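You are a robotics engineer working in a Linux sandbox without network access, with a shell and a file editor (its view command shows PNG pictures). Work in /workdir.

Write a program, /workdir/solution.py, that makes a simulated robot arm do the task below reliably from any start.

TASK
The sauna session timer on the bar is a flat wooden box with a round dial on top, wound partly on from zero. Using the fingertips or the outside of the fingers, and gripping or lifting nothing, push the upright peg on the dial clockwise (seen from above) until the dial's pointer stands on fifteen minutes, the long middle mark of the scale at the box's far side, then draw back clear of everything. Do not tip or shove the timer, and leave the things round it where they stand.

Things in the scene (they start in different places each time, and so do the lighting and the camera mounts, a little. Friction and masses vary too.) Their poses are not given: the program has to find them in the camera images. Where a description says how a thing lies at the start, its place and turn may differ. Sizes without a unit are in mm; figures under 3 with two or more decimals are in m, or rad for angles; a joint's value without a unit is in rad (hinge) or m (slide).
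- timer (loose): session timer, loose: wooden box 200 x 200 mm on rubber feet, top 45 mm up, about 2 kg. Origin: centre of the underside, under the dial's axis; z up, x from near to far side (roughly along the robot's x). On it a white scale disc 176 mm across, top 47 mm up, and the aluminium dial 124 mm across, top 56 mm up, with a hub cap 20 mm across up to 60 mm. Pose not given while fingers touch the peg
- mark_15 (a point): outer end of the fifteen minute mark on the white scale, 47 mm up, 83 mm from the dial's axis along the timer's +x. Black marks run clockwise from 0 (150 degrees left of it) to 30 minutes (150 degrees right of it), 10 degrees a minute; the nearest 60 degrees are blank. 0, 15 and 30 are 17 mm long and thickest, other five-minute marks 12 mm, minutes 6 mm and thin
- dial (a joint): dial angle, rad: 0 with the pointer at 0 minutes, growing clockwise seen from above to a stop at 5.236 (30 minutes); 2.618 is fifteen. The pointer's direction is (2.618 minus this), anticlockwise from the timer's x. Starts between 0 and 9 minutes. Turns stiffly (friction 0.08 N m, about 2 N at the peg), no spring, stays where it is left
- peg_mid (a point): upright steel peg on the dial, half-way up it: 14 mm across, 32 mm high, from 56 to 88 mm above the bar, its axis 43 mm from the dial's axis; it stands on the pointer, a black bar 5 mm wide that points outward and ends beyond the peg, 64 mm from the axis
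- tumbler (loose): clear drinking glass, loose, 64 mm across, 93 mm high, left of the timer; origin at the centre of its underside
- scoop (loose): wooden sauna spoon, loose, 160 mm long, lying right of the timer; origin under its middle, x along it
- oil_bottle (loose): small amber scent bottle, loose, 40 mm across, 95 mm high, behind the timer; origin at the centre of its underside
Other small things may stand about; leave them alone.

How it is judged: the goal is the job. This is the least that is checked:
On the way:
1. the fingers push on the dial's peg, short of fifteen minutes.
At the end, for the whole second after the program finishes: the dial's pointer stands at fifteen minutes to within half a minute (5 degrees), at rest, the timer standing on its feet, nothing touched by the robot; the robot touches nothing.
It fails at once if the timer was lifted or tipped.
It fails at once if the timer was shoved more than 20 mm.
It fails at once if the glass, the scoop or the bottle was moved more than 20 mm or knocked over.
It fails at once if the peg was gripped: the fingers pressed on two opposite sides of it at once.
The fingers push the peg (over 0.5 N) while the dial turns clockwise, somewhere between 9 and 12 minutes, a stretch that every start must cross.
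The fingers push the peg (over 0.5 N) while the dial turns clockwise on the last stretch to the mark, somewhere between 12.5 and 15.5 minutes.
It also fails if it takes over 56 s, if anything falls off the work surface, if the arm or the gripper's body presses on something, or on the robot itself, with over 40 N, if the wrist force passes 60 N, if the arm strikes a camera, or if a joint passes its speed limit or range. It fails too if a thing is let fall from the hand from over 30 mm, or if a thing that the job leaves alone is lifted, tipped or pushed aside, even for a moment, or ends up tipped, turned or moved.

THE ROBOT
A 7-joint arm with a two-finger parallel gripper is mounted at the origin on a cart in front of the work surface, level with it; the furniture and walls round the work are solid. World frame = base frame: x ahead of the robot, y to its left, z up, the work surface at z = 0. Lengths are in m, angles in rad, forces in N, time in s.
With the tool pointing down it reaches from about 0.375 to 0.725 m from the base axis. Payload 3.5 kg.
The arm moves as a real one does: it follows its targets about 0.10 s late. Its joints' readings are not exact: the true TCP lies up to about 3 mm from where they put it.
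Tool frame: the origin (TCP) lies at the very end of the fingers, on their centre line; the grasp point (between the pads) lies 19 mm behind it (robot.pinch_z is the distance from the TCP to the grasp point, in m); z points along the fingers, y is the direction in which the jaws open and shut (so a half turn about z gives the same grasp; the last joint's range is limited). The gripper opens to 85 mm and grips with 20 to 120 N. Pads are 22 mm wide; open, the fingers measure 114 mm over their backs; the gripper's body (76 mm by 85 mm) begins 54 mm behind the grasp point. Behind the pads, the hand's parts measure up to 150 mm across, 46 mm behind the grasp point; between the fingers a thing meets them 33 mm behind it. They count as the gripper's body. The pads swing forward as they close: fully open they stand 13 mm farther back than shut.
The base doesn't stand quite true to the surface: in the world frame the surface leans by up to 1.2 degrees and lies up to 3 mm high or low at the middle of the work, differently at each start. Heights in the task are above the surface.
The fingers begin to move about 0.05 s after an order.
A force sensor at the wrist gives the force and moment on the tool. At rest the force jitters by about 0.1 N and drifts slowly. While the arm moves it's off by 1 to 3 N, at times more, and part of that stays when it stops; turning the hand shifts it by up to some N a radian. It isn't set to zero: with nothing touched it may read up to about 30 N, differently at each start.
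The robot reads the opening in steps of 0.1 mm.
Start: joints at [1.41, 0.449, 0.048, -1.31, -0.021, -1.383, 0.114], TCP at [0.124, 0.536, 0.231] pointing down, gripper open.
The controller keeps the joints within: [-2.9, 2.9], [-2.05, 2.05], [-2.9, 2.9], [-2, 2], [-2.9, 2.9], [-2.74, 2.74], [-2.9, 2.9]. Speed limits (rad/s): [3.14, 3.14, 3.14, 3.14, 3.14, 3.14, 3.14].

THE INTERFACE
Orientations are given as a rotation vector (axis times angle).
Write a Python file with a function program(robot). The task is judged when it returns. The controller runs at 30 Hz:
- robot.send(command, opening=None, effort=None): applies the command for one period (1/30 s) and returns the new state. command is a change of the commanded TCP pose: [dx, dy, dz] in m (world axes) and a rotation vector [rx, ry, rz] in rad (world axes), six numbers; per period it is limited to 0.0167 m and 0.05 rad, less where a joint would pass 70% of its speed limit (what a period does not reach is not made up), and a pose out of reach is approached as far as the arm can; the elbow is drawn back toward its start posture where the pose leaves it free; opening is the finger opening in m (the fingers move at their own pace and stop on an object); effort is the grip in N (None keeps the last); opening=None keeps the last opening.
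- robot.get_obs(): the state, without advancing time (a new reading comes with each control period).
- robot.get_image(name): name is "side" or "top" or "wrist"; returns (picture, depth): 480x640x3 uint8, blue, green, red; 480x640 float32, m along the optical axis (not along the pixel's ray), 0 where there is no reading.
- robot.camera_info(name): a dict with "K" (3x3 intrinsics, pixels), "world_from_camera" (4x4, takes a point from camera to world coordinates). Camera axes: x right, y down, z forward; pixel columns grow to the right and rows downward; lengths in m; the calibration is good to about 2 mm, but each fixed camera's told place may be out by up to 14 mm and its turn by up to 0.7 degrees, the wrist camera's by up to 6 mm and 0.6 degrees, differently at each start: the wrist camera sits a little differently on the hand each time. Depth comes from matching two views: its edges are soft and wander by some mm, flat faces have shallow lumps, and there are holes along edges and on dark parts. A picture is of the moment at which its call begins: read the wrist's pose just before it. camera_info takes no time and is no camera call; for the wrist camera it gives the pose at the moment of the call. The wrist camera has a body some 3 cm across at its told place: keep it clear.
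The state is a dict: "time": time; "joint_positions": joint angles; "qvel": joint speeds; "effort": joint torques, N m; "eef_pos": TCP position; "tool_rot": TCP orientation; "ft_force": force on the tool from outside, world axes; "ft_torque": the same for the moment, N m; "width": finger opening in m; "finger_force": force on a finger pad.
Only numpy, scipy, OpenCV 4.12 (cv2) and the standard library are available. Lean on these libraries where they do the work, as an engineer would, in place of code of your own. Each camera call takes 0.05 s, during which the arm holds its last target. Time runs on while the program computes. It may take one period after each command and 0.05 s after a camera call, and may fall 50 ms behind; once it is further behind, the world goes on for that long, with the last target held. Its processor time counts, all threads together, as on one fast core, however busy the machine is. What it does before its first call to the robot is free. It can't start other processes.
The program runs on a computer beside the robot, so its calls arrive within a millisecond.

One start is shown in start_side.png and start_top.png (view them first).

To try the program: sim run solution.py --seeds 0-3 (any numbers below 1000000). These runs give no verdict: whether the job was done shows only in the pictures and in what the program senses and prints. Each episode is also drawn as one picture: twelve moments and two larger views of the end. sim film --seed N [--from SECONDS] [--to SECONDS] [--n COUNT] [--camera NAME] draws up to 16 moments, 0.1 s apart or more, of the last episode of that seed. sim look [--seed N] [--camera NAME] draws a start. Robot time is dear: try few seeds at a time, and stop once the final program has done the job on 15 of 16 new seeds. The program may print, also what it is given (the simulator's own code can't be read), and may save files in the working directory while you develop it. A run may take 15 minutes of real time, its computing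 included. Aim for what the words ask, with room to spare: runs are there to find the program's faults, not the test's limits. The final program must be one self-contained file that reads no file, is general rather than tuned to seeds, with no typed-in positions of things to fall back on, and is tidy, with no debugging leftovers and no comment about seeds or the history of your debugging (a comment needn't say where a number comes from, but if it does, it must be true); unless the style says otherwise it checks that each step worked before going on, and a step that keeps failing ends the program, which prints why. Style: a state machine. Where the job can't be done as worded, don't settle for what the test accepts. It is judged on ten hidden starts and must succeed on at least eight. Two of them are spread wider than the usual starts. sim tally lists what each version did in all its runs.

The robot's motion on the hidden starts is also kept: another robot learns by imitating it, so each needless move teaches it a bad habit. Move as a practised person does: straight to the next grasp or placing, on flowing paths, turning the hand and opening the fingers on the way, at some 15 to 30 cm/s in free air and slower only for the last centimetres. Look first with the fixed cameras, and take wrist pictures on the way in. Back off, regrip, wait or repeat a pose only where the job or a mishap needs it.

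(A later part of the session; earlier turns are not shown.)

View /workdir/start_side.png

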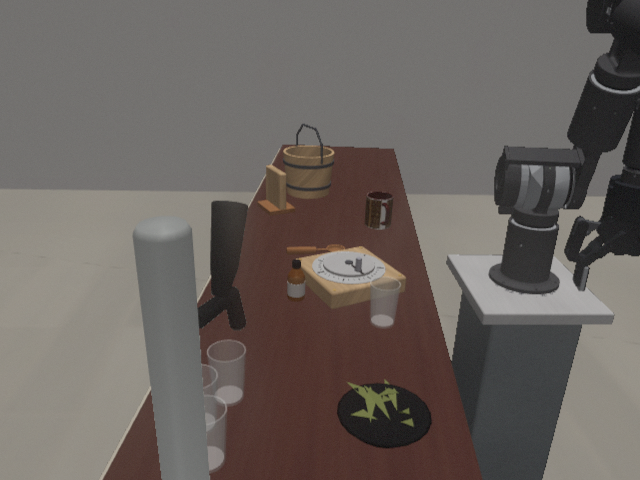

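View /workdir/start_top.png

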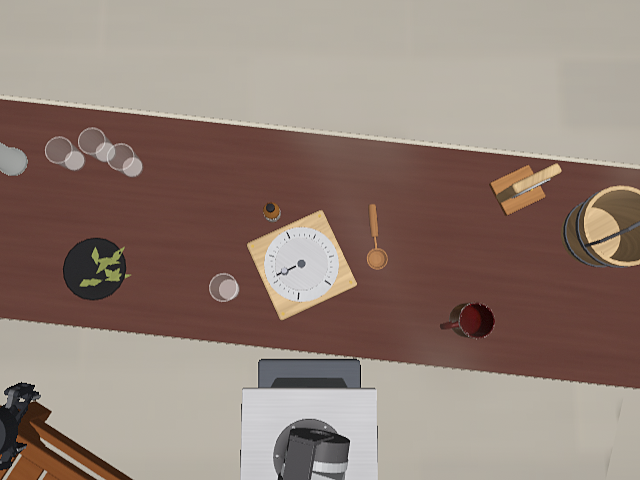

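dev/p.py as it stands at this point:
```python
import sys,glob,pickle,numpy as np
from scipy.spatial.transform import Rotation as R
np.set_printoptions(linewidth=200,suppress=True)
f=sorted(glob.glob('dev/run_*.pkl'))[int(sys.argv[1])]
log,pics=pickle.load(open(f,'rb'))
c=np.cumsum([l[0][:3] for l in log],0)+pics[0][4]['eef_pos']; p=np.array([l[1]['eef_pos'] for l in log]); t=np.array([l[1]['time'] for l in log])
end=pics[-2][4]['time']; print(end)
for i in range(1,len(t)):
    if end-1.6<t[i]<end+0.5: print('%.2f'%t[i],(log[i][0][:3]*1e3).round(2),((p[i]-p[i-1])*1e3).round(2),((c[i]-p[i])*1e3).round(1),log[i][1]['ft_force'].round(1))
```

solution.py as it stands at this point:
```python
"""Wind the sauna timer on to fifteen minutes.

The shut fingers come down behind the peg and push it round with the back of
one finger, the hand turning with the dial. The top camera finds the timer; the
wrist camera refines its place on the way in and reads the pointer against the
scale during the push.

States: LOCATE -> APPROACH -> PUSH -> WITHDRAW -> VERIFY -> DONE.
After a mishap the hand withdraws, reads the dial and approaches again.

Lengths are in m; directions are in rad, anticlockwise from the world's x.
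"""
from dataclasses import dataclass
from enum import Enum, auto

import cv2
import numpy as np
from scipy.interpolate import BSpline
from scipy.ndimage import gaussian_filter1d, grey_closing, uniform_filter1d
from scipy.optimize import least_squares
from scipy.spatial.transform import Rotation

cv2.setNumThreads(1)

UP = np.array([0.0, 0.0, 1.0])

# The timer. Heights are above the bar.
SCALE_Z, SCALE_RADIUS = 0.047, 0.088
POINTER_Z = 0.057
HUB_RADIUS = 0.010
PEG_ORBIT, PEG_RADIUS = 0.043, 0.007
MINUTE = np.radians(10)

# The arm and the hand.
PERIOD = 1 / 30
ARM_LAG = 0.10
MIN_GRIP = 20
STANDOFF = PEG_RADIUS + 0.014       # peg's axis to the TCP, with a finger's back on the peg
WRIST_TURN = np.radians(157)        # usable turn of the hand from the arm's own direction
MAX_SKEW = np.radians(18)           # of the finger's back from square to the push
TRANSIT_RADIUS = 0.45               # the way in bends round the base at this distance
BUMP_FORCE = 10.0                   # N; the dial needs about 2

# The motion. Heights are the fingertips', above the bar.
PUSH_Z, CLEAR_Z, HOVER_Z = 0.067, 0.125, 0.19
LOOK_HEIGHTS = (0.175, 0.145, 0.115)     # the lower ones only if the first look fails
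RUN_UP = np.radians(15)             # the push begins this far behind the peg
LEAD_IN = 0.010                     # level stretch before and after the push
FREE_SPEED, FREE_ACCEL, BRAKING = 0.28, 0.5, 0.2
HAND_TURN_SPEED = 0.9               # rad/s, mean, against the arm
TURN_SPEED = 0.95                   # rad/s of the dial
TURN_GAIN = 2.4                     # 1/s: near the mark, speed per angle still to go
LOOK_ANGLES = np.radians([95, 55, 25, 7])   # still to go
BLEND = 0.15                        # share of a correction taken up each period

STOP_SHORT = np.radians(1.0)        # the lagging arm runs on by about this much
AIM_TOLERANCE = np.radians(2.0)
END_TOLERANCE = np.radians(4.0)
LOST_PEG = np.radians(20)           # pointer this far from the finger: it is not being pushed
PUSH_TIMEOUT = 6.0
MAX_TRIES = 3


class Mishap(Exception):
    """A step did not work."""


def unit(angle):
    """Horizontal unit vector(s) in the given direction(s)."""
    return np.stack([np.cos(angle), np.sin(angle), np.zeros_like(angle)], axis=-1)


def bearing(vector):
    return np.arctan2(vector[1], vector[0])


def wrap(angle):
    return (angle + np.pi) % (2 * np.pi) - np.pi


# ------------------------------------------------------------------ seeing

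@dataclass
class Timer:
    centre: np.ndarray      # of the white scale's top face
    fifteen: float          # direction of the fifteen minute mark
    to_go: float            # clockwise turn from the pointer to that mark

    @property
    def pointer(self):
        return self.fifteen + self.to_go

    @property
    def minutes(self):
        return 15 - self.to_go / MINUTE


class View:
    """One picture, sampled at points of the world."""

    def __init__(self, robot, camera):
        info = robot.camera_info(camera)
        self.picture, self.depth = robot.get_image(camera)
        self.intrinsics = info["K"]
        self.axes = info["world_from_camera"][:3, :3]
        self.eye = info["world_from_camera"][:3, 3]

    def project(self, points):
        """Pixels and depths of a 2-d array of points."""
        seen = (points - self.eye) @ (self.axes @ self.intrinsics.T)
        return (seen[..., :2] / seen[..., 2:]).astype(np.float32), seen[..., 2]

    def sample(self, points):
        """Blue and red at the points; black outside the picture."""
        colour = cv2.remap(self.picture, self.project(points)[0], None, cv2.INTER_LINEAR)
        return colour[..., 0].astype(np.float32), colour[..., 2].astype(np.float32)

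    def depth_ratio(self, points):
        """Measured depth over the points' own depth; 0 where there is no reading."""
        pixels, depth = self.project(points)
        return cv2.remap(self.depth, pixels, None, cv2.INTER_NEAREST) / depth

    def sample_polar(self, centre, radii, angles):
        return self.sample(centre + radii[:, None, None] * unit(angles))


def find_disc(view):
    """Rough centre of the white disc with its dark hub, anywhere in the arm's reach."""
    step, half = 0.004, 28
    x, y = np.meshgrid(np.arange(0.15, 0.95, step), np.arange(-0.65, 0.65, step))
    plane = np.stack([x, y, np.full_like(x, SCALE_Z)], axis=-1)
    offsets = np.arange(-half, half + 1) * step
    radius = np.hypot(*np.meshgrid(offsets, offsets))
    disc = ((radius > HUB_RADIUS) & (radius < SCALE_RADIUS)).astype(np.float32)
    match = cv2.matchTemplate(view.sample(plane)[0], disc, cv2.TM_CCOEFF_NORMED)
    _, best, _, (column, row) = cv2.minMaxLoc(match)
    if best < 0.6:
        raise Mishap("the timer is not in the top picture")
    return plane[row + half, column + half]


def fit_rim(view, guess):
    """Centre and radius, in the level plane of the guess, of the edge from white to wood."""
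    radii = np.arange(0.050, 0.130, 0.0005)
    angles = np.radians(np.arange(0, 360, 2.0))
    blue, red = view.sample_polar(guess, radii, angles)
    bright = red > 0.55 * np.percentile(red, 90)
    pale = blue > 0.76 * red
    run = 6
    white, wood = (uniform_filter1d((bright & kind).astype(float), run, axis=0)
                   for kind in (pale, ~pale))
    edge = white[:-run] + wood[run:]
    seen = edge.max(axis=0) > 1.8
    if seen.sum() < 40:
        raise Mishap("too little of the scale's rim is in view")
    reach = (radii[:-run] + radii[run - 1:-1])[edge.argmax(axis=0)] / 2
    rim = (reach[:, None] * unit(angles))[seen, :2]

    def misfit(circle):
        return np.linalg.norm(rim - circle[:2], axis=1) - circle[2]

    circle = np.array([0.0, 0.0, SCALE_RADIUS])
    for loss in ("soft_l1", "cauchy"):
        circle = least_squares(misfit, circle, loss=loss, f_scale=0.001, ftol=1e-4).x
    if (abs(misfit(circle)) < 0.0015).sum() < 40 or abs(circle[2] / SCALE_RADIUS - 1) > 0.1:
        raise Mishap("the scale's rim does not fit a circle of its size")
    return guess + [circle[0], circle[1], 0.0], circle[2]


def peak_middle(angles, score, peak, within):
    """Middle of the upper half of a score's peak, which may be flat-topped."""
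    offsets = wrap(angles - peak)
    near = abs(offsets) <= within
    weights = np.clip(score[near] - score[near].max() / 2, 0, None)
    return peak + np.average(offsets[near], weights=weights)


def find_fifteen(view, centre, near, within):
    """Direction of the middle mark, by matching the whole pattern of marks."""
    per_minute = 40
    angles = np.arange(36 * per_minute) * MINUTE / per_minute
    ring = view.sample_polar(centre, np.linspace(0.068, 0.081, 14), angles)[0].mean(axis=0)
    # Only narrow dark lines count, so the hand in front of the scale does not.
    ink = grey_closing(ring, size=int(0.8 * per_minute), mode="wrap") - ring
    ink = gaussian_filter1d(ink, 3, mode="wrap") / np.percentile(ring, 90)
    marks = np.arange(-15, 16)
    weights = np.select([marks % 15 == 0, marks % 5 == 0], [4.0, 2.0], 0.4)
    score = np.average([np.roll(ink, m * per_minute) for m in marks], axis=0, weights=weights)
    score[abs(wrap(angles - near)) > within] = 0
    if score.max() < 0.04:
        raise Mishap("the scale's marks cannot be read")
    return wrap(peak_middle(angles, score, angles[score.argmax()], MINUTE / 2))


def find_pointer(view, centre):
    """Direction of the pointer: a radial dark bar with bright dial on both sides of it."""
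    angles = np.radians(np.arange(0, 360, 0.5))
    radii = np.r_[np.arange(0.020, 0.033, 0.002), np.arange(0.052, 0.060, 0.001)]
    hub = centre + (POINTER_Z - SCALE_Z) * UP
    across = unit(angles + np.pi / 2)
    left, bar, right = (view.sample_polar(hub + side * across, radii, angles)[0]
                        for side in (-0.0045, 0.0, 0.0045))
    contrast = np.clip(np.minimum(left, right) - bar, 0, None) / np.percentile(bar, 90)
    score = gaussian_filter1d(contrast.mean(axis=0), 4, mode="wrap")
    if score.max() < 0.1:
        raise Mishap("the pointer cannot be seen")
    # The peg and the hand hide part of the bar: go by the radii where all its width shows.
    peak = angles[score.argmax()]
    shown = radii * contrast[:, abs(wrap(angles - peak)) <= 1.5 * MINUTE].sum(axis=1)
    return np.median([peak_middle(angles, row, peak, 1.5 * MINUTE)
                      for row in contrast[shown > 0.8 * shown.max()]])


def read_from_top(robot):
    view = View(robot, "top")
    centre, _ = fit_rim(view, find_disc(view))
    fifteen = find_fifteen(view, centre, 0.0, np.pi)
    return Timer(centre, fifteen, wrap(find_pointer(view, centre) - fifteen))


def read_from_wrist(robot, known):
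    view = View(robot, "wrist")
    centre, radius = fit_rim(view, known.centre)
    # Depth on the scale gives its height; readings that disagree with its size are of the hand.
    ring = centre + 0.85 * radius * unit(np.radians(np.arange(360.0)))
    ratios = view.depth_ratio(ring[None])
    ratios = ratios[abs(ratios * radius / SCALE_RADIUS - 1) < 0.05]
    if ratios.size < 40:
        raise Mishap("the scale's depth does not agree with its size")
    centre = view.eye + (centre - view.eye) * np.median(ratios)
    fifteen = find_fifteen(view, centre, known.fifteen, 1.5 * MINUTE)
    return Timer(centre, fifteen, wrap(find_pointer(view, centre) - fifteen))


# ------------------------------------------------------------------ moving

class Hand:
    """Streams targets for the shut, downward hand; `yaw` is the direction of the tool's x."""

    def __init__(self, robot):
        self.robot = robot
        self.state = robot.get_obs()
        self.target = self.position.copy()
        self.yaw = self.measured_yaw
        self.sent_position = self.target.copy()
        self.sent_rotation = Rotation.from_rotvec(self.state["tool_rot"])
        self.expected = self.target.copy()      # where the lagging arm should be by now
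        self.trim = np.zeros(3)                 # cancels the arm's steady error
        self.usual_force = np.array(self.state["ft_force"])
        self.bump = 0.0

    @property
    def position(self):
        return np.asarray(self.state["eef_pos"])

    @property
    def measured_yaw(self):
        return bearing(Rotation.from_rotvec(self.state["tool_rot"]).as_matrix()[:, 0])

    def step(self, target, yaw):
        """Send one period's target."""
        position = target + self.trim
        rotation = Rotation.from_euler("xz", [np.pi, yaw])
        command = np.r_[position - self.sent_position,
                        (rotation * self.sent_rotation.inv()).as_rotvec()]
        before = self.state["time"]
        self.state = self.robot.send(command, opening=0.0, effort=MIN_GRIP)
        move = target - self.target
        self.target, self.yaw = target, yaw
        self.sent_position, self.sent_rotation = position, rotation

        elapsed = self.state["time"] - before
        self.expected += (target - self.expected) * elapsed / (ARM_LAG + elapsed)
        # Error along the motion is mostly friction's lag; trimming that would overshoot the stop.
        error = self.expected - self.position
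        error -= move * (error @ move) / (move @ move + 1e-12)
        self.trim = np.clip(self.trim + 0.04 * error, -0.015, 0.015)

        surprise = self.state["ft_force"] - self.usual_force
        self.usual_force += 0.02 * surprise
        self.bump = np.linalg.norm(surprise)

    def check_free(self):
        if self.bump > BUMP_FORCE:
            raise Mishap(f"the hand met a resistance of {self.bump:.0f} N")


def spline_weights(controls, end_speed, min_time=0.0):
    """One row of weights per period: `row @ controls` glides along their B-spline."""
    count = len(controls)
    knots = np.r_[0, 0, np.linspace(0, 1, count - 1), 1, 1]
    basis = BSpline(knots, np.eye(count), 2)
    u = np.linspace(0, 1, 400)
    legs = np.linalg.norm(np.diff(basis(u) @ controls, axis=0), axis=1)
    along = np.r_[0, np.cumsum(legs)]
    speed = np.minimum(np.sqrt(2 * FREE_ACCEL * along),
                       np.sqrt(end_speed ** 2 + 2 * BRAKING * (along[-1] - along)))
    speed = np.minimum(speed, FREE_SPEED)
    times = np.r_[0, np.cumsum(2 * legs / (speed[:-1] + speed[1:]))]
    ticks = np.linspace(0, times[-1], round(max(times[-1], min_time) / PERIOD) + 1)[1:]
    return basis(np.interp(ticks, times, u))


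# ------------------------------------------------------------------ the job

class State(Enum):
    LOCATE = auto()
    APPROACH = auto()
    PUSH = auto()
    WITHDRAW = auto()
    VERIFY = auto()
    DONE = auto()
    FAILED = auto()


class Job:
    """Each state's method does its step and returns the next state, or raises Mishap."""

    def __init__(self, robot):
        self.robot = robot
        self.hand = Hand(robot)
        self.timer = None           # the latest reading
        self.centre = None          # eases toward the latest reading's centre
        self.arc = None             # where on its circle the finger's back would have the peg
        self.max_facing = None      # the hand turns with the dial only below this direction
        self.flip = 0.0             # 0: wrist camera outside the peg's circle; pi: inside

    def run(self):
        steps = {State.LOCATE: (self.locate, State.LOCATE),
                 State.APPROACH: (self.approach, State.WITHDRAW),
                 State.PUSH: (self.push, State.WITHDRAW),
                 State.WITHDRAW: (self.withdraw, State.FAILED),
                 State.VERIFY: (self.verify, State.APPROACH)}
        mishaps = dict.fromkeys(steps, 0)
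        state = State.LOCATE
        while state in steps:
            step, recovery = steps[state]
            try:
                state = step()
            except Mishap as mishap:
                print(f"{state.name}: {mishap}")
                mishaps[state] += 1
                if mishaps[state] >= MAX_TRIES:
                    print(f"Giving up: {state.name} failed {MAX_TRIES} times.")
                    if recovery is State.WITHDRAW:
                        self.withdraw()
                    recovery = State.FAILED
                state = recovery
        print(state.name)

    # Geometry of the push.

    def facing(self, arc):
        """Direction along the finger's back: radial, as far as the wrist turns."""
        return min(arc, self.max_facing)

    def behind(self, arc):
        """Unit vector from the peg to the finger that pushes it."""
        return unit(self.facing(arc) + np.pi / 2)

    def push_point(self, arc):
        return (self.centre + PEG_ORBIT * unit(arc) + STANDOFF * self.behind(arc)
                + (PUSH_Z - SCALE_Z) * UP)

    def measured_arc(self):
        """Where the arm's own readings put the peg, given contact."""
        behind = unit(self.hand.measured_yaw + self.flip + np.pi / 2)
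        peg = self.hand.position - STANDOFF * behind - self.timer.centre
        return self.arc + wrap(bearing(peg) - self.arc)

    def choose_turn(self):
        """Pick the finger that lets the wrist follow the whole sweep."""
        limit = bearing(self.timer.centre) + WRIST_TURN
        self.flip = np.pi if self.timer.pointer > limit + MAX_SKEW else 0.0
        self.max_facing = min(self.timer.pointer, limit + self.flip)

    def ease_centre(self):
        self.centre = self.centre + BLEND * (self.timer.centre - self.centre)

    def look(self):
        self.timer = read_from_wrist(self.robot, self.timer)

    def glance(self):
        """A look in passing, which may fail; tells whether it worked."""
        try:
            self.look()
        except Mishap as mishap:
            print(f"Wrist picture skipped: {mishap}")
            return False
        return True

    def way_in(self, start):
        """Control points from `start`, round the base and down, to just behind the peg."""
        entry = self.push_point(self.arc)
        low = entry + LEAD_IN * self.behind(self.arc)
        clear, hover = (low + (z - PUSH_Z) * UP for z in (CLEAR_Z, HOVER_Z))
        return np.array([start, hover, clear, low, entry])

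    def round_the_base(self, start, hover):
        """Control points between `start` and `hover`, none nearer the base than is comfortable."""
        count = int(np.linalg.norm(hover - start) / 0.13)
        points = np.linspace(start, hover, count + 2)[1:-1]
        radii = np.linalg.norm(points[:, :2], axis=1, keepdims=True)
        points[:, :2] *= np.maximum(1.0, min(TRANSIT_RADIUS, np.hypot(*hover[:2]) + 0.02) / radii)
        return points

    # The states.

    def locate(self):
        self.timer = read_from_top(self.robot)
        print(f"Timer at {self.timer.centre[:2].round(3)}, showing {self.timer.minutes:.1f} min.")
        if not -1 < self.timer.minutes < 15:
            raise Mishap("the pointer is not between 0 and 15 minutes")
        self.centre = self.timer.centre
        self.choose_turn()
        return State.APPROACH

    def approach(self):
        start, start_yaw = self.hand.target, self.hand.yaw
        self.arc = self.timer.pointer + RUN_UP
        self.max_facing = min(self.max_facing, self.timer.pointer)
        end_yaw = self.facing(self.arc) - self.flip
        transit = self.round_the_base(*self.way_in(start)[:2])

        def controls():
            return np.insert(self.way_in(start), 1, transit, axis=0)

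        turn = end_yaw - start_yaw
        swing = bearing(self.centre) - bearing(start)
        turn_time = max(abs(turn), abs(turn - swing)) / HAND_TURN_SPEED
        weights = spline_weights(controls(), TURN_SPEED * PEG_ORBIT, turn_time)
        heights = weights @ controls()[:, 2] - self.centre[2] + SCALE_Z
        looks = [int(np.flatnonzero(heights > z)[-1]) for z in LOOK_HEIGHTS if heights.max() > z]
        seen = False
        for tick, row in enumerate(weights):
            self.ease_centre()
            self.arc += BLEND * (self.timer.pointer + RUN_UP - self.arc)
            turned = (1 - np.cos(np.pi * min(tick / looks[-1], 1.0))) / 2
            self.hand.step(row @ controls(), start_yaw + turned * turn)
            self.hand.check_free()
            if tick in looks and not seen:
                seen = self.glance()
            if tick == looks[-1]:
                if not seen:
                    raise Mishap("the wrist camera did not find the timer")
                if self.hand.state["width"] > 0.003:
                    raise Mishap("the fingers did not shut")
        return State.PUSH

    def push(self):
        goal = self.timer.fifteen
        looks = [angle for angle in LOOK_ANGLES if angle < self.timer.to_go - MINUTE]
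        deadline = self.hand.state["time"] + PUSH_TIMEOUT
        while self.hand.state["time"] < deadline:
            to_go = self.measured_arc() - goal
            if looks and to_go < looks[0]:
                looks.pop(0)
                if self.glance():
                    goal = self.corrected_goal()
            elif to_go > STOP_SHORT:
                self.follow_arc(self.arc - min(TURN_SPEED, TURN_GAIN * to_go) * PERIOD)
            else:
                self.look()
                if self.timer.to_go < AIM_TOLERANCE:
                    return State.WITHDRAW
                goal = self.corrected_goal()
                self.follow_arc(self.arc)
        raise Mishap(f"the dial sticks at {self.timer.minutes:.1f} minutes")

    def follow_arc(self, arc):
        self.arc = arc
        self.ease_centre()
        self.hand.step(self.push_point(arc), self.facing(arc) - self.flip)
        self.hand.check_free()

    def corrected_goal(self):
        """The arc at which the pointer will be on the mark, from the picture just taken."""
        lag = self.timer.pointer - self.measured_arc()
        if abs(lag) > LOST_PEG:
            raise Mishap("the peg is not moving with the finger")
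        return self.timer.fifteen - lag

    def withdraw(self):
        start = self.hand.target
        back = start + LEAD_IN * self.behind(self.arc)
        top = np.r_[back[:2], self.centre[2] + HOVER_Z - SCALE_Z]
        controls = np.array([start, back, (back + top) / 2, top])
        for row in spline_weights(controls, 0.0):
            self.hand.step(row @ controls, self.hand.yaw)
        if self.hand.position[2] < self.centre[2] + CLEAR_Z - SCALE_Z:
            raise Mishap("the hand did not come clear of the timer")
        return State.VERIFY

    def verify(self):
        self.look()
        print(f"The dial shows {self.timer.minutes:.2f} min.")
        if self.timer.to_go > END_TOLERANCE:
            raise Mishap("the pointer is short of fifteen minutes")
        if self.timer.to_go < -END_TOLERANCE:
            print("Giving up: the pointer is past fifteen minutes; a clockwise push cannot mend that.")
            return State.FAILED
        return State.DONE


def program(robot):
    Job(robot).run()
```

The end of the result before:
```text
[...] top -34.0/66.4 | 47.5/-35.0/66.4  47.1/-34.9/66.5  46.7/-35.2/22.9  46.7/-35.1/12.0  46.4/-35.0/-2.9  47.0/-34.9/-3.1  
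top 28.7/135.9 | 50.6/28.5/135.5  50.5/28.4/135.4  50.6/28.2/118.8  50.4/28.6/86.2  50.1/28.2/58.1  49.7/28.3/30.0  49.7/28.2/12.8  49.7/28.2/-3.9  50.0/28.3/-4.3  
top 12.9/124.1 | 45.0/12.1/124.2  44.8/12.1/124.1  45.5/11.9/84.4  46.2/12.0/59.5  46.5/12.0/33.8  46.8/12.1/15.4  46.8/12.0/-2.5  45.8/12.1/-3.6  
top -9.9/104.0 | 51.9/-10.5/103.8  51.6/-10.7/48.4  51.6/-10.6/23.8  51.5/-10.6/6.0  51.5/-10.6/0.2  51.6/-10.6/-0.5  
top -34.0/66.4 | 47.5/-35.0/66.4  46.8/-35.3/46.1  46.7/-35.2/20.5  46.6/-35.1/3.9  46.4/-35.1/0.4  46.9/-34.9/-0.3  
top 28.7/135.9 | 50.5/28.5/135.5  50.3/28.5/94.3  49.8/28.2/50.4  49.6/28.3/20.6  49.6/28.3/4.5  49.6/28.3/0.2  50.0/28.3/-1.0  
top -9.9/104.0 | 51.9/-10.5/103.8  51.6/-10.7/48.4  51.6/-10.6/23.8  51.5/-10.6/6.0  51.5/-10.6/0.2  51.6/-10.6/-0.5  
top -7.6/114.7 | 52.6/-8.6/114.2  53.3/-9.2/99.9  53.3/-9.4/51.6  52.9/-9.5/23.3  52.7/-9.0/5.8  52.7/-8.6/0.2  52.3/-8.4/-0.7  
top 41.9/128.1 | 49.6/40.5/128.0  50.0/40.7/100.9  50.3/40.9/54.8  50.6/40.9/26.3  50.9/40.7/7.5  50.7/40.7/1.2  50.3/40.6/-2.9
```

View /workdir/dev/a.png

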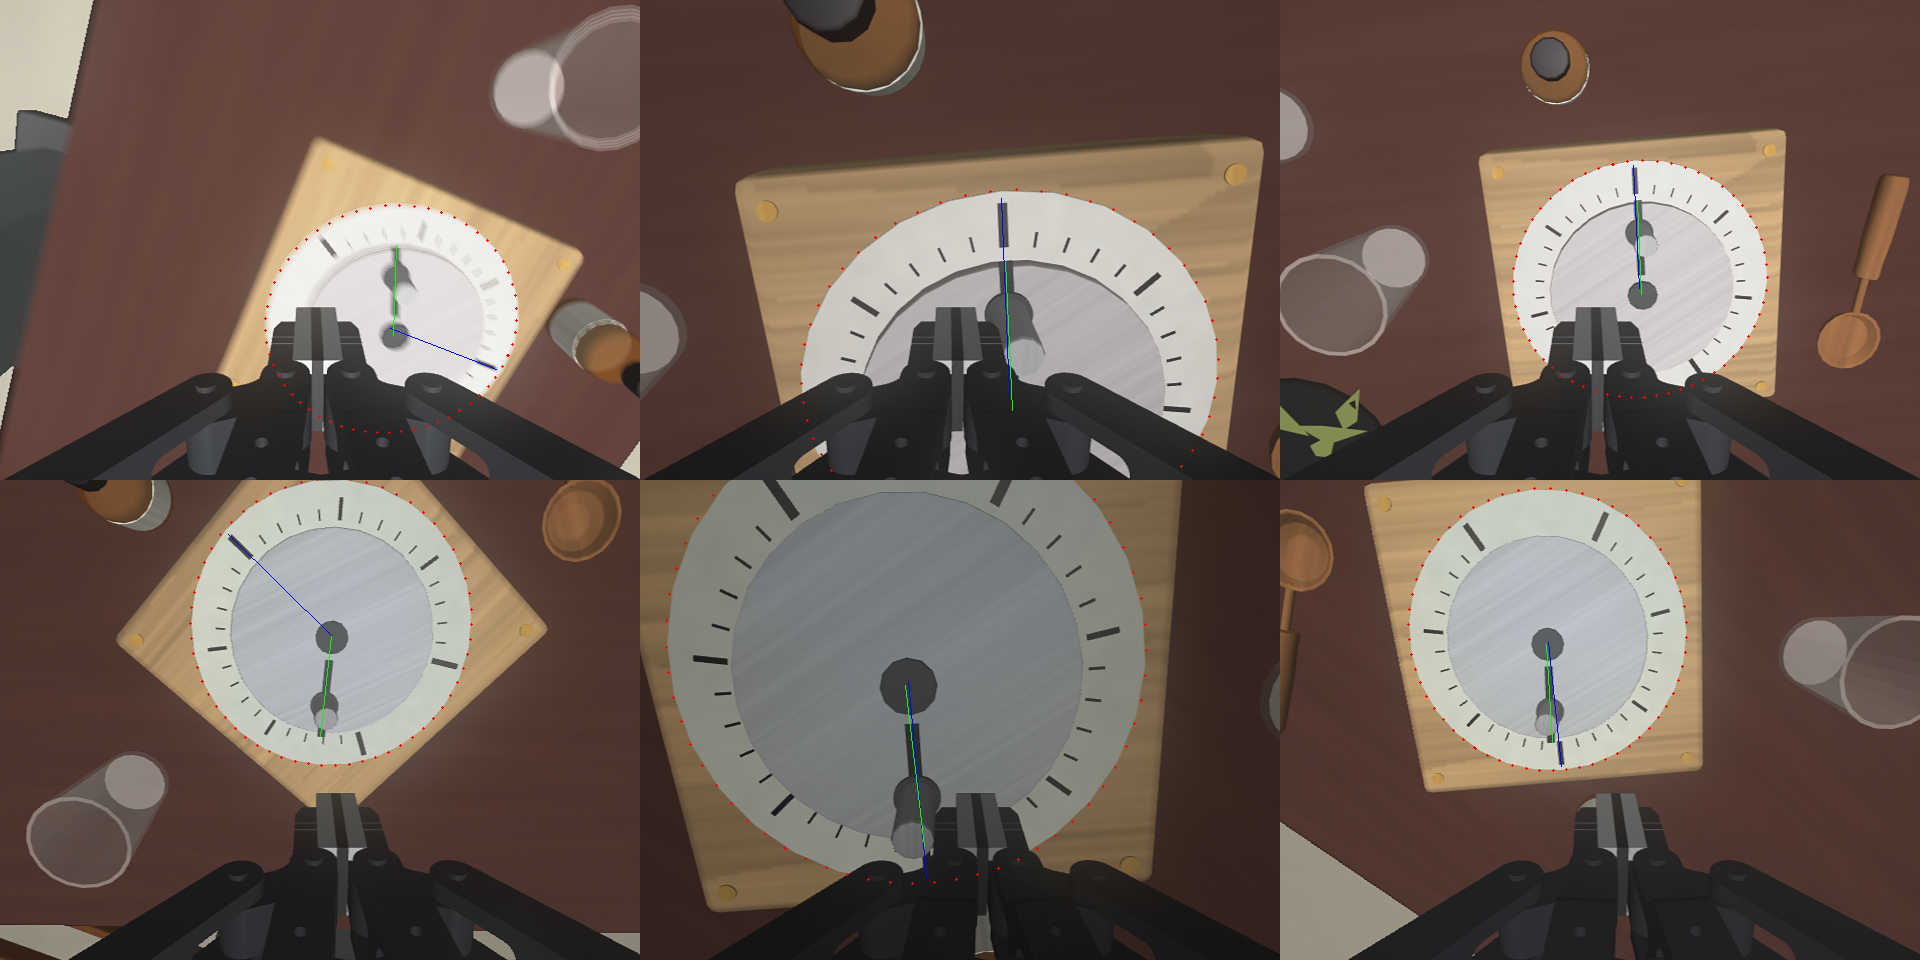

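```bash
cd /workdir; python3 dev/p.py -1 | tail -38
```

```text
6.17 [1.56 0.05 0.03] [1.58 0.3  0.03] [ 6.6 -3.7  0. ] [ 1.8  3.7 -4.4]
6.20 [ 1.55 -0.02  0.03] [1.58 0.24 0.03] [ 6.6 -3.9  0. ] [ 2.2  4.1 -4. ]
6.23 [ 1.54 -0.08  0.03] [1.59 0.2  0.04] [ 6.6 -4.2  0. ] [ 2.1  3.2 -4.4]
6.27 [ 1.53 -0.14  0.02] [1.57 0.15 0.02] [ 6.5 -4.5  0. ] [ 0.9  4.2 -4. ]
6.30 [ 1.52 -0.2   0.02] [1.55 0.1  0.02] [ 6.5 -4.8  0. ] [ 0.8  3.2 -4.3]
6.33 [ 1.51 -0.26  0.02] [1.55 0.05 0.02] [ 6.4 -5.1  0. ] [-0.3  3.2 -4.3]
6.37 [ 1.49 -0.31  0.02] [ 1.55 -0.01  0.02] [ 6.4 -5.4  0. ] [ 0.2  3.5 -3.8]
6.45 [ 1.77 -0.13  0.05] [ 3.41 -0.25  0.03] [ 4.8 -5.3  0.1] [ 2.5  4.6 -3.2]
6.48 [ 1.7  -0.21  0.04] [ 0.85 -0.04  0.05] [ 5.6 -5.5  0.1] [ 1.9  4.8 -3. ]
6.52 [ 1.58 -0.27  0.04] [1.06 0.   0.04] [ 6.1 -5.7  0.1] [ 1.7  3.8 -3.5]
6.55 [ 1.46 -0.32  0.03] [ 1.33 -0.06  0.07] [ 6.2 -6.   0. ] [ 1.4  3.2 -2.4]
6.58 [ 1.32 -0.34  0.03] [ 1.48 -0.14  0.08] [ 6.1 -6.2 -0. ] [ 1.   2.8 -2. ]
6.62 [ 1.18 -0.36  0.02] [ 1.48 -0.31  0.05] [ 5.8 -6.2 -0.1] [ 1.3  3.  -2.3]
6.65 [ 1.04 -0.35  0.02] [ 1.41 -0.41  0.07] [ 5.4 -6.2 -0.1] [ 2.4  4.  -2.9]
6.68 [ 0.9  -0.33  0.02] [ 1.33 -0.49  0.1 ] [ 5.  -6.  -0.2] [ 2.3  5.3 -3.6]
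6.72 [ 0.78 -0.3   0.01] [ 1.27 -0.58  0.18] [ 4.5 -5.7 -0.4] [ 2.1  5.4 -4.1]
6.75 [ 0.66 -0.27  0.  ] [ 1.15 -0.4   0.13] [ 4.  -5.6 -0.5] [ 2.5  5.5 -3.8]
6.78 [ 0.56 -0.24 -0.  ] [ 0.91 -0.22  0.03] [ 3.6 -5.6 -0.5] [ 2.5  4.7 -4.9]
6.82 [ 0.48 -0.22 -0.  ] [ 0.76 -0.26  0.01] [ 3.4 -5.6 -0.5] [ 2.   4.  -4.4]
6.90 [ 0.69 -0.16  0.  ] [ 1.46 -0.61  0.03] [ 2.6 -5.1 -0.6] [ 2.   4.7 -4.1]
6.93 [ 0.55 -0.11 -0.  ] [ 0.53 -0.26  0.04] [ 2.6 -5.  -0.6] [ 1.6  4.7 -3.9]
6.97 [ 0.47 -0.1  -0.  ] [ 0.67 -0.41  0.04] [ 2.4 -4.7 -0.6] [ 1.9  5.2 -3.7]
7.00 [ 0.38 -0.07 -0.01] [ 0.69 -0.46 -0.03] [ 2.1 -4.3 -0.6] [ 1.7  5.1 -3.2]
7.03 [ 0.29 -0.03 -0.  ] [ 0.65 -0.48 -0.11] [ 1.7 -3.9 -0.5] [ 2.6  5.3 -2.7]
7.07 [ 0.21  0.01 -0.  ] [ 0.58 -0.5  -0.17] [ 1.4 -3.4 -0.3] [ 2.9  5.3 -0.4]
7.15 [-0.16  0.25  0.01] [ 1.15 -1.1  -0.33] [ 0. -2.  0.] [3.7 5.2 0.8]
7.18 [-0.5   0.66  0.11] [ 0.37 -0.26  0.05] [-0.8 -1.1  0.1] [ 3.3  4.8 -0.1]
7.22 [-0.79  1.06  0.42] [ 0.4  -0.14  0.25] [-2.   0.1  0.2] [ 2.1  3.8 -2.7]
7.25 [-0.97  1.3   1.04] [ 0.2  -0.04  0.32] [-3.2  1.5  0.9] [ 2.9  3.9 -3.1]
7.28 [-0.98  1.31  1.84] [-0.18 -0.02  0.49] [-4.   2.8  2.3] [ 3.6  3.1 -2.2]
7.32 [-0.89  1.19  2.63] [-0.35 -0.21  0.93] [-4.5  4.2  4. ] [ 3.   3.3 -1.8]
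7.35 [-0.76  1.05  3.34] [-0.28 -0.33  1.47] [-5.   5.6  5.9] [ 3.1  2.7 -1.6]
7.38 [-0.63  0.9   4.  ] [-0.16  0.36  2.13] [-5.5  6.1  7.7] [ 3.3  2.2 -1.7]
7.42 [-0.51  0.74  4.62] [-0.43  1.3   2.79] [-5.5  5.6  9.6] [ 3.8  2.5 -1.9]
7.45 [-0.39  0.54  5.23] [-1.03  1.43  3.42] [-4.9  4.7 11.4] [ 2.7  2.8 -1.7]
7.48 [-0.24  0.34  5.82] [-1.11  1.23  3.93] [-4.   3.8 13.3] [ 3.5  3.1 -0.7]
7.52 [-0.13  0.2   6.26] [-1.57  1.    4.26] [-2.6  3.  15.3] [ 2.6  2.6 -2.4]
7.55 [-0.08  0.17  6.11] [-1.45  0.9   4.98] [-1.2  2.3 16.4] [ 2.6  2.5 -1.8]
```

```bash
cd /workdir; python3 - <<'E'
s=open('solution.py').read()
def rep(a,b):
    global s
    assert s.count(a)==1,a
    s=s.replace(a,b)
rep("TURN_GAIN = 2.4 ","TURN_GAIN = 3.0 ")
rep("ARM_LAG = 0.10\n","ARM_LAG = 0.10\nCOAST_TIME = 0.22                   # how long the arm runs on in a slow push\n")
rep("STOP_SHORT = np.radians(1.0)        # the lagging arm runs on by about this much\nAIM_TOLERANCE = np.radians(2.0)","STOP_SHORT = np.radians(0.8)\nAIM_TOLERANCE = np.radians(2.5)")
rep("        self.bump = 0.0\n","        self.bump = 0.0\n        self.velocity = np.zeros(3)\n")
rep("""        before = self.state["time"]
""","""        time_before, position_before = self.state["time"], self.position
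""")
rep("""self.state["time"] - before
""","""self.state["time"] - time_before
        self.velocity += 0.5 * ((self.position - position_before) / elapsed - self.velocity)
""")
rep("""            to_go = self.measured_arc() - goal
""","""            coast = COAST_TIME * -(self.hand.velocity @ self.behind(self.arc)) / PEG_ORBIT
            to_go = self.measured_arc() - coast - goal
""")
rep("""        self.centre = self.centre + BLEND * (self.timer.centre - self.centre)
""","""        \"\"\"Take up a share of the latest correction, and return that shift.\"\"\"
        shift = BLEND * (self.timer.centre - self.centre)
        self.centre = self.centre + shift
        return shift
""")
rep("""        self.arc = arc
        self.ease_centre()
        self.hand.step(self.push_point(arc), self.facing(arc) - self.flip)
""","""        # A correction of the centre must not itself drive the peg on.
        self.arc = arc - self.ease_centre() @ self.behind(arc) / PEG_ORBIT
        self.hand.step(self.push_point(self.arc), self.facing(self.arc) - self.flip)
""")
rep("np.radians([95, 55, 25, 7])","np.radians([85, 45, 18, 4])")
open('solution.py','w').write(s)
E
cat solution.py dev/log.py > dev/s.py; (cat dev/s.py; echo "MAX_SKEW=np.radians(-25)") > dev/sB.py;  sim run dev/sB.py --seeds 14; python3 dev/p.py -1 | tail -52| head -42; sim run dev/s.py --seeds 3,14,5
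```

```text
seed 14: ran (10.03 s)
  peaks (forces smoothed over 0.04 s; joint_speed as a share of its limit): {'wrist_N': 4.06, 'joint_speed': 0.36}
  printed:
    Timer at [ 0.499 -0.041], showing 2.2 min.
      t2.92 c[497.  -60.7  49.6] 15@40.5 togo 127.93 lag 25.9 peg_in_tool [  5.    4.1 139.1] trim [-0.9 -0.3 -2.2] bump 0.7 q7 -0.01
      t4.83 c[495.9 -58.5  49.9] 15@40.7 togo 101.83 lag 5.9 peg_in_tool [  0.1 -16.7  19.3] trim [-0.8  0.9 -1.1] bump 2.1 q7 0.58
      t5.75 c[496.5 -54.6  50.4] 15@40.9 togo 55.94 lag 6.1 peg_in_tool [ -0.1 -16.7  19.1] trim [ 1.  -1.  -0.8] bump 3.4 q7 1.41
      t6.30 c[498.3 -52.9  50.5] 15@40.8 togo 28.78 lag 6.0 peg_in_tool [ -0.7 -16.7  19.3] trim [ 1.4 -2.6 -0.6] bump 1.7 q7 1.89
      t6.92 c[499.8 -52.3  50.6] 15@40.7 togo 9.09 lag 6.1 peg_in_tool [ -1.1 -16.6  19.3] trim [ 1.3 -3.6 -0.5] bump 2.5 q7 2.23
      t7.13 c[500.  -52.3  50.8] 15@40.7 togo 5.23 lag 6.2 peg_in_tool [ -1.1 -16.5  18.8] trim [ 1.3 -3.6 -0.3] bump 2.2 q7 2.28
      t7.22 c[500.1 -52.3  50.5] 15@40.7 togo 3.35 lag 6.1 peg_in_tool [ -1.1 -16.6  19.3] trim [ 1.2 -3.5 -0.3] bump 2.7 q7 2.29
      t7.30 c[500.1 -52.3  50.6] 15@40.7 togo 2.02 lag 6.3 peg_in_tool [ -1.1 -16.5  19.8] trim [ 1.2 -3.5 -0.3] bump 2.3 q7 2.29
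      t8.68 c[499.6 -53.1  50.2] 15@40.6 togo -0.70 lag -12.4 peg_in_tool [  0.  -31.2 142.1] trim [-0.9 -0.9 -1.1] bump 1.0 q7 2.44
    The dial shows 15.07 min.
    DONE
      q4 min -1.77 q7 -0.06..2.44
seed 14 drawn, picture: /workdir/pics/film_29_14.png
1 run
5.83 [1.57 0.93 0.08] [ 3.26  1.46 -0.03] [ 4.2 -3.  -0.4] [1.  4.2 0.4]
5.87 [1.61 0.84 0.07] [0.75 0.35 0.03] [ 5.  -2.5 -0.4] [ 0.1  5.5 -0.2]
5.90 [1.62 0.72 0.06] [0.95 0.49 0.03] [ 5.7 -2.3 -0.4] [ 0.6  5.  -1.1]
5.93 [1.62 0.6  0.06] [1.27 0.56 0.05] [ 6.1 -2.2 -0.3] [-0.6  4.2 -0.9]
5.97 [1.62 0.5  0.05] [1.44 0.56 0.05] [ 6.2 -2.3 -0.3] [ 0.2  3.9 -0.5]
6.00 [1.62 0.41 0.04] [1.52 0.54 0.04] [ 6.3 -2.5 -0.3] [ 0.4  3.2 -1. ]
6.03 [1.62 0.32 0.04] [1.56 0.5  0.03] [ 6.4 -2.6 -0.3] [ 0.8  2.7 -0.6]
6.07 [1.61 0.24 0.03] [1.59 0.43 0.03] [ 6.4 -2.8 -0.3] [ 1.6  2.8 -0.7]
6.10 [1.6  0.16 0.03] [1.6  0.39 0.02] [ 6.4 -3.1 -0.3] [ 1.3  4.1 -1.6]
6.13 [1.6  0.09 0.03] [1.6  0.34 0.02] [ 6.4 -3.3 -0.3] [ 1.3  3.7 -1.7]
6.17 [1.59 0.02 0.03] [1.6  0.29 0.02] [ 6.4 -3.6 -0.3] [ 1.8  3.8 -1.9]
6.20 [ 1.57 -0.05  0.02] [1.6  0.24 0.02] [ 6.4 -3.9 -0.3] [ 2.2  4.  -1.7]
6.23 [ 1.56 -0.11  0.02] [1.6  0.18 0.02] [ 6.3 -4.2 -0.3] [ 2.  3. -2.]
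6.27 [ 1.55 -0.17  0.02] [1.59 0.14 0.02] [ 6.3 -4.5 -0.3] [ 0.8  4.2 -1.5]
6.30 [ 1.54 -0.23  0.02] [1.58 0.08 0.02] [ 6.2 -4.8 -0.3] [ 0.8  3.2 -2. ]
6.38 [ 1.7  -0.02  0.04] [ 3.5  -0.11  0.01] [ 4.4 -4.7 -0.3] [ 2.   3.8 -1.4]
6.42 [ 1.37 -0.04  0.04] [ 0.87 -0.01  0.04] [ 4.9 -4.7 -0.3] [ 1.4  4.1 -1. ]
6.45 [ 1.44 -0.13  0.03] [1.01 0.03 0.02] [ 5.4 -4.9 -0.3] [ 1.6  3.9 -1.2]
6.48 [ 1.38 -0.19  0.03] [ 1.15 -0.05  0.03] [ 5.6 -5.  -0.3] [ 1.5  3.8 -0.7]
6.52 [ 1.23 -0.22  0.02] [ 1.26 -0.17  0.05] [ 5.6 -5.1 -0.3] [ 1.7  3.6 -2. ]
6.55 [ 1.02 -0.21  0.02] [ 1.33 -0.27  0.07] [ 5.3 -5.  -0.4] [ 1.8  4.  -1.9]
6.58 [ 0.8  -0.17  0.02] [ 1.28 -0.32  0.1 ] [ 4.8 -4.9 -0.5] [ 2.   4.2 -2.9]
6.62 [ 0.62 -0.14  0.01] [ 1.15 -0.19  0.09] [ 4.3 -4.8 -0.5] [ 2.   3.8 -3. ]
6.65 [ 0.56 -0.14  0.01] [ 0.94 -0.12  0.  ] [ 3.9 -4.8 -0.5] [ 2.4  3.7 -2.8]
6.68 [ 0.56 -0.16  0.01] [ 0.79 -0.22  0.01] [ 3.7 -4.8 -0.5] [ 2.   4.2 -2.8]
6.72 [ 0.53 -0.17  0.01] [ 0.73 -0.2   0.02] [ 3.5 -4.7 -0.5] [ 1.6  4.1 -3.6]
6.75 [ 0.5  -0.17  0.  ] [ 0.63 -0.16  0.01] [ 3.3 -4.8 -0.5] [ 1.8  4.5 -3.2]
6.78 [ 0.49 -0.18  0.  ] [ 0.56 -0.16 -0.06] [ 3.3 -4.8 -0.5] [ 2.   4.  -3.5]
6.82 [ 0.48 -0.18  0.01] [ 0.55 -0.16 -0.08] [ 3.2 -4.8 -0.4] [ 1.5  3.2 -2.4]
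6.85 [ 0.45 -0.18  0.01] [ 0.54 -0.18 -0.1 ] [ 3.1 -4.8 -0.3] [ 1.5  4.1 -1.3]
6.88 [ 0.4  -0.17  0.01] [ 0.57 -0.23 -0.09] [ 2.9 -4.7 -0.2] [1.7 3.9 0.1]
6.92 [ 0.32 -0.14  0.02] [ 0.54 -0.21 -0.14] [ 2.7 -4.7 -0. ] [2.3 4.1 0.8]
7.00 [ 0.5  -0.04  0.03] [ 0.87 -0.4  -0.52] [ 2.3 -4.3  0.5] [1.7 5.  1. ]
7.03 [ 0.45 -0.04  0.05] [ 0.39 -0.22  0.02] [ 2.4 -4.1  0.5] [2.1 5.  0.2]
7.07 [ 0.39 -0.04  0.05] [ 0.48 -0.27  0.09] [ 2.3 -3.9  0.5] [ 2.2  4.7 -0.7]
7.10 [ 0.29 -0.01  0.04] [ 0.48 -0.3   0.09] [ 2.1 -3.6  0.5] [ 2.2  5.  -1.2]
7.13 [0.2  0.03 0.04] [ 0.5  -0.29  0.08] [ 1.8 -3.3  0.4] [ 2.5  5.1 -2.1]
7.22 [0.09 0.09 0.07] [ 1.16 -0.83  0.27] [ 0.7 -2.4  0.2] [ 2.7  4.7 -3.3]
7.30 [0.03 0.11 0.01] [ 0.81 -0.78  0.5 ] [-0.  -1.5 -0.3] [ 2.3  4.4 -3.3]
7.38 [-0.24  0.3   0.01] [ 0.77 -0.54  0.58] [-1.  -0.7 -0.8] [ 1.9  4.1 -3.1]
7.42 [-0.53  0.64  0.07] [ 0.31 -0.14  0.23] [-1.9  0.1 -1. ] [ 1.4  3.7 -3.2]
7.45 [-0.85  1.02  0.37] [ 0.45 -0.03  0.37] [-3.2  1.2 -1. ] [ 1.6  3.5 -2.8]
seed 3: ran (10.47 s)
  peaks (forces smoothed over 0.04 s; joint_speed as a share of its limit): {'wrist_N': 3.44, 'joint_speed': 0.34}
  printed:
    Timer at [ 0.438 -0.219], showing 2.6 min.
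      t3.52 c[ 438.2 -209.    44.9] 15@12.1 togo 124.16 lag -4.7 peg_in_tool [  3.8  23.  143.1] trim [-2.  -0.3 -2.6] bump 1.0 q7 -2.67
      t5.37 c[ 438.9 -208.8   45.4] 15@12.1 togo 93.36 lag -3.6 peg_in_tool [-0.1 23.7 19.2] trim [-0.8 -0.  -1.2] bump 2.3 q7 -2.33
      t6.15 c[ 438.5 -210.    46.4] 15@12.0 togo 54.75 lag -3.6 peg_in_tool [-1.  23.7 18.7] trim [-0.6 -0.6 -0.9] bump 2.1 q7 -1.66
      t6.70 c[ 437.8 -210.5   46.7] 15@12.0 togo 28.79 lag -3.3 peg_in_tool [-0.9 23.6 18.8] trim [-0.7 -1.  -0.6] bump 2.9 q7 -1.22
      t7.38 c[ 437.2 -210.7   46.9] 15@12.0 togo 8.37 lag -2.8 peg_in_tool [-1.6 23.2 19.3] trim [-1.7 -2.  -0.4] bump 3.8 q7 -0.84
      t7.57 c[ 436.9 -210.8   46.8] 15@12.1 togo 4.90 lag -2.9 peg_in_tool [-0.5 23.2 19.2] trim [-1.7 -2.  -0.3] bump 3.7 q7 -0.80
      t7.65 c[ 437.  -210.8   46.8] 15@12.0 togo 2.61 lag -2.9 peg_in_tool [-0.1 23.1 19.9] trim [-1.7 -2.  -0.3] bump 2.5 q7 -0.79
      t7.73 c[ 437.1 -210.8   46.8] 15@12.1 togo 0.79 lag -2.9 peg_in_tool [-0.1 23.1 20.7] trim [-1.7 -1.9 -0.4] bump 1.8 q7 -0.79
      t9.12 c[ 435.9 -210.6   46. ] 15@12.1 togo -0.14 lag -16.5 peg_in_tool [ -1.5  33.  143. ] trim [-1.3 -0.6 -0.9] bump 0.9 q7 -0.64
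    The dial shows 15.01 min.
    DONE
      q4 min -1.86 q7 -2.77..0.11
seed 14: ran (9.8 s)
  peaks (forces smoothed over 0.04 s; joint_speed as a share of its limit): {'wrist_N': 3.47, 'joint_speed': 0.42}
  printed:
    Timer at [ 0.499 -0.041], showing 2.2 min.
      t2.92 c[503.6 -56.7  49.2] 15@40.7 togo 127.64 lag 19.5 peg_in_tool [-16.8   5.6 139.5] trim [-2.2 -0.4 -3.2] bump 0.9 q7 -2.64
      t4.80 c[504.5 -56.6  49. ] 15@40.7 togo 91.96 lag -4.3 peg_in_tool [-3.3 24.1 20.6] trim [-0.2  0.8 -1.4] bump 2.2 q7 -2.48
      t5.55 c[504.1 -59.3  49.3] 15@40.5 togo 53.52 lag -4.8 peg_in_tool [-4.6 24.4 19.9] trim [ 0.8 -0.  -1.7] bump 2.3 q7 -1.84
      t6.10 c[502.6 -60.8  49.5] 15@40.4 togo 26.61 lag -5.1 peg_in_tool [-4.9 24.7 19.8] trim [ 1.1 -1.4 -1.7] bump 3.0 q7 -1.38
      t6.75 c[501.1 -61.3  49.9] 15@40.5 togo 7.62 lag -4.9 peg_in_tool [-4.4 24.7 19.7] trim [ 0.6 -3.2 -1.8] bump 2.6 q7 -1.03
      t6.90 c[501.  -61.2  49.9] 15@40.5 togo 4.69 lag -5.0 peg_in_tool [-4.  24.7 19.6] trim [ 0.5 -3.3 -1.9] bump 3.4 q7 -1.00
      t6.98 c[501.  -61.3  49.9] 15@40.5 togo 3.17 lag -5.1 peg_in_tool [-2.8 24.7 19.3] trim [ 0.4 -3.3 -1.9] bump 3.5 q7 -0.98
      t7.07 c[501.  -61.4  49.9] 15@40.5 togo 1.44 lag -5.1 peg_in_tool [-2.2 24.7 19.1] trim [ 0.4 -3.3 -1.9] bump 2.7 q7 -0.98
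      t8.45 c[500.2 -61.3  49.6] 15@40.5 togo -0.45 lag -19.6 peg_in_tool [ -2.7  35.5 141. ] trim [-0.5 -0.7 -2.1] bump 0.3 q7 -0.86
    The dial shows 15.04 min.
    DONE
      q4 min -1.81 q7 -2.81..0.11
seed 5: ran (9.47 s)
  peaks (forces smoothed over 0.04 s; joint_speed as a share of its limit): {'wrist_N': 3.47, 'joint_speed': 0.31}
  printed:
    Timer at [0.44  0.112], showing 3.6 min.
      t2.05 c[442.  114.7  48.1] 15@-22.5 togo 114.64 lag -25.9 peg_in_tool [-21.8  52.3 140.7] trim [-1.  -0.2 -1.8] bump 2.4 q7 -1.08
      t3.80 c[443.7 114.3  48.4] 15@-22.3 togo 91.79 lag -4.5 peg_in_tool [ 0.9 24.4 18.9] trim [-1.2  1.1 -0.3] bump 1.3 q7 -0.86
      t4.55 c[444.6 111.5  48.2] 15@-22.5 togo 59.29 lag -4.2 peg_in_tool [ 0.8 24.1 19.5] trim [-1.2  1.   0.3] bump 2.4 q7 -0.32
      t5.17 c[443.9 109.2  47.8] 15@-22.5 togo 31.37 lag -4.0 peg_in_tool [ 0.3 24.  20.1] trim [-1.2  1.   0.6] bump 2.5 q7 0.08
      t5.65 c[442.8 108.   47.6] 15@-22.5 togo 12.83 lag -4.0 peg_in_tool [-0.4 24.1 20.2] trim [-1.3  1.   0.7] bump 0.7 q7 0.32
      t6.73 c[442.3 107.5  47.4] 15@-22.5 togo 2.14 lag -4.1 peg_in_tool [ 0.1 24.  20.6] trim [-0.9  1.   0. ] bump 3.0 q7 0.47
      t8.12 c[441.6 107.4  47.6] 15@-22.3 togo 1.75 lag -17.4 peg_in_tool [ -0.9  34.4 141.8] trim [-0.4  1.  -0.1] bump 1.0 q7 0.58
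    The dial shows 14.83 min.
    DONE
      q4 min -1.88 q7 -1.22..0.58
seed 3 drawn, picture: /workdir/pics/film_32_3.png
seed 5 drawn, picture: /workdir/pics/film_32_5.png
seed 14 drawn, picture: /workdir/pics/film_32_14.png
3 run
```

```bash
cd /workdir; sed -i 's/\[85, 45, 18, 4\]/[85, 45, 18, 5]/' solution.py; cat solution.py dev/log.py - > dev/sF.py <<'E'
_push=Job.push; _n=[0]; _free=Hand.check_free
def push(self):
    global STOP_SHORT, AIM_TOLERANCE
    _n[0]+=1; _n.append(self.hand.state['time'])
    STOP_SHORT,AIM_TOLERANCE=np.radians((9,14) if _n[0]==2 else (0.8,2.5))
    return _push(self)
def free(self):
    if _n[0]==1 and 1.0<self.state['time']-_n[-1]<1.1: self.bump=12
    _free(self)
Job.push=push; Hand.check_free=free
E
sim run dev/sF.py --seeds 6 | cut -c1-150; sed -n 20,62p solution.py; awk 'length>100' solution.py
```

```text
seed 6: ran (15.72 s)
  peaks (forces smoothed over 0.04 s; joint_speed as a share of its limit): {'wrist_N': 3.26, 'joint_speed': 0.35}
  printed:
    Timer at [ 0.507 -0.018], showing 0.7 min.
      t2.65 c[510.3 -16.2  56.5] 15@-23.2 togo 142.53 lag -12.8 peg_in_tool [-24.7  36.4 132.1] trim [-2.3 -0.7 -3.9] bump 2.3 q7 -1.95
    PUSH: the hand met a resistance of 12 N
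      t5.97 c[510.2 -18.5  56.2] 15@-23.2 togo 98.83 lag -14.2 peg_in_tool [ -2.8  31.7 142.3] trim [-2.6 -0.6 -2.3] bump 0.8 q7 -1.25
    The dial shows 5.12 min.
    VERIFY: the pointer is short of fifteen minutes
      t6.28 c[510.1 -18.5  56. ] 15@-23.2 togo 98.77 lag -18.8 peg_in_tool [ -2.   34.6 139.6] trim [-3.  -0.5 -2.3] bump 2.1 q7 -1.24
      t7.67 c[511.1 -17.7  55.7] 15@-23.2 togo 92.59 lag -3.9 peg_in_tool [ 0.8 23.9 20.8] trim [-3.3 -0.3 -1.8] bump 2.1 q7 -1.16
      t8.42 c[509.6 -19.6  55.4] 15@-23.4 togo 55.16 lag -4.1 peg_in_tool [-2.  24.1 20.1] trim [-3.3 -0.2 -1.9] bump 2.0 q7 -0.57
      t9.03 c[507.9 -20.1  55.5] 15@-23.4 togo 27.72 lag -4.3 peg_in_tool [-2.  24.3 19.9] trim [-3.7 -0.5 -1.8] bump 1.8 q7 -0.12
      t9.32 c[507.1 -20.1  55.5] 15@-23.4 togo 16.95 lag -4.4 peg_in_tool [-2.2 24.4 20. ] trim [-4.  -0.6 -1.8] bump 2.8 q7 0.04
      t9.40 c[507.  -20.1  55.6] 15@-23.4 togo 13.87 lag -4.5 peg_in_tool [-2.3 24.5 19.9] trim [-4.  -0.6 -1.8] bump 2.8 q7 0.08
      t10.78 c[505.9 -19.8  56.1] 15@-23.3 togo 10.84 lag -15.9 peg_in_tool [ -3.5  33.1 141.7] trim [-3.3 -0.4 -2. ] bump 1.0 q7 0.20
    The dial shows 13.92 min.
    VERIFY: the pointer is short of fifteen minutes
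      t11.10 c[505.9 -19.8  56.2] 15@-23.3 togo 10.83 lag -19.8 peg_in_tool [ -4.5  36.8 139.8] trim [-3.5 -0.3 -2.1] bump 0.8 q7 0.22
      t12.98 c[506.2 -20.1  55.4] 15@-23.4 togo -0.35 lag -4.7 peg_in_tool [-0.1 24.4 22.3] trim [-3.6 -0.9 -1.8] bump 2.0 q7 0.35
      t14.37 c[505.4 -19.6  56.1] 15@-23.4 togo -1.52 lag -18.8 peg_in_tool [ -1.6  34.8 142.2] trim [-3.5 -0.5 -2.3] bump 1.0 q7 0.41
    The dial shows 15.15 min.
    DONE
      q4 min -1.79 q7 -2.07..0.41
seed 6 drawn, picture: /workdir/pics/film_33_6.png
1 run
from scipy.optimize import least_squares
from scipy.spatial.transform import Rotation

cv2.setNumThreads(1)

UP = np.array([0.0, 0.0, 1.0])

# The timer. Heights are above the bar.
SCALE_Z, SCALE_RADIUS = 0.047, 0.088
POINTER_Z = 0.057
HUB_RADIUS = 0.010
PEG_ORBIT, PEG_RADIUS = 0.043, 0.007
MINUTE = np.radians(10)

# The arm and the hand.
PERIOD = 1 / 30
ARM_LAG = 0.10
COAST_TIME = 0.22                   # how long the arm runs on in a slow push
MIN_GRIP = 20
STANDOFF = PEG_RADIUS + 0.014       # peg's axis to the TCP, with a finger's back on the peg
WRIST_TURN = np.radians(157)        # usable turn of the hand from the arm's own direction
MAX_SKEW = np.radians(18)           # of the finger's back from square to the push
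TRANSIT_RADIUS = 0.45               # the way in bends round the base at this distance
BUMP_FORCE = 10.0                   # N; the dial needs about 2

# The motion. Heights are the fingertips', above the bar.
PUSH_Z, CLEAR_Z, HOVER_Z = 0.067, 0.125, 0.19
LOOK_HEIGHTS = (0.175, 0.145, 0.115)     # the lower ones only if the first look fails
RUN_UP = np.radians(15)             # the push begins this far behind the peg
LEAD_IN = 0.010                     # level stretch before and after the push
FREE_SPEED, FREE_ACCEL, BRAKING = 0.28, 0.5, 0.2
HAND_TURN_SPEED = 0.9               # rad/s, mean, against the arm
TURN_SPEED = 0.95                   # rad/s of the dial
TURN_GAIN = 3.0                     # 1/s: near the mark, speed per angle still to go
LOOK_ANGLES = np.radians([85, 45, 18, 5])   # still to go
BLEND = 0.15                        # share of a correction taken up each period

STOP_SHORT = np.radians(0.8)
AIM_TOLERANCE = np.radians(2.5)
END_TOLERANCE = np.radians(4.0)
LOST_PEG = np.radians(20)           # pointer this far from the finger: it is not being pushed
PUSH_TIMEOUT = 6.0
MAX_TRIES = 3
            print("Giving up: the pointer is past fifteen minutes; a clockwise push cannot mend that.")
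```

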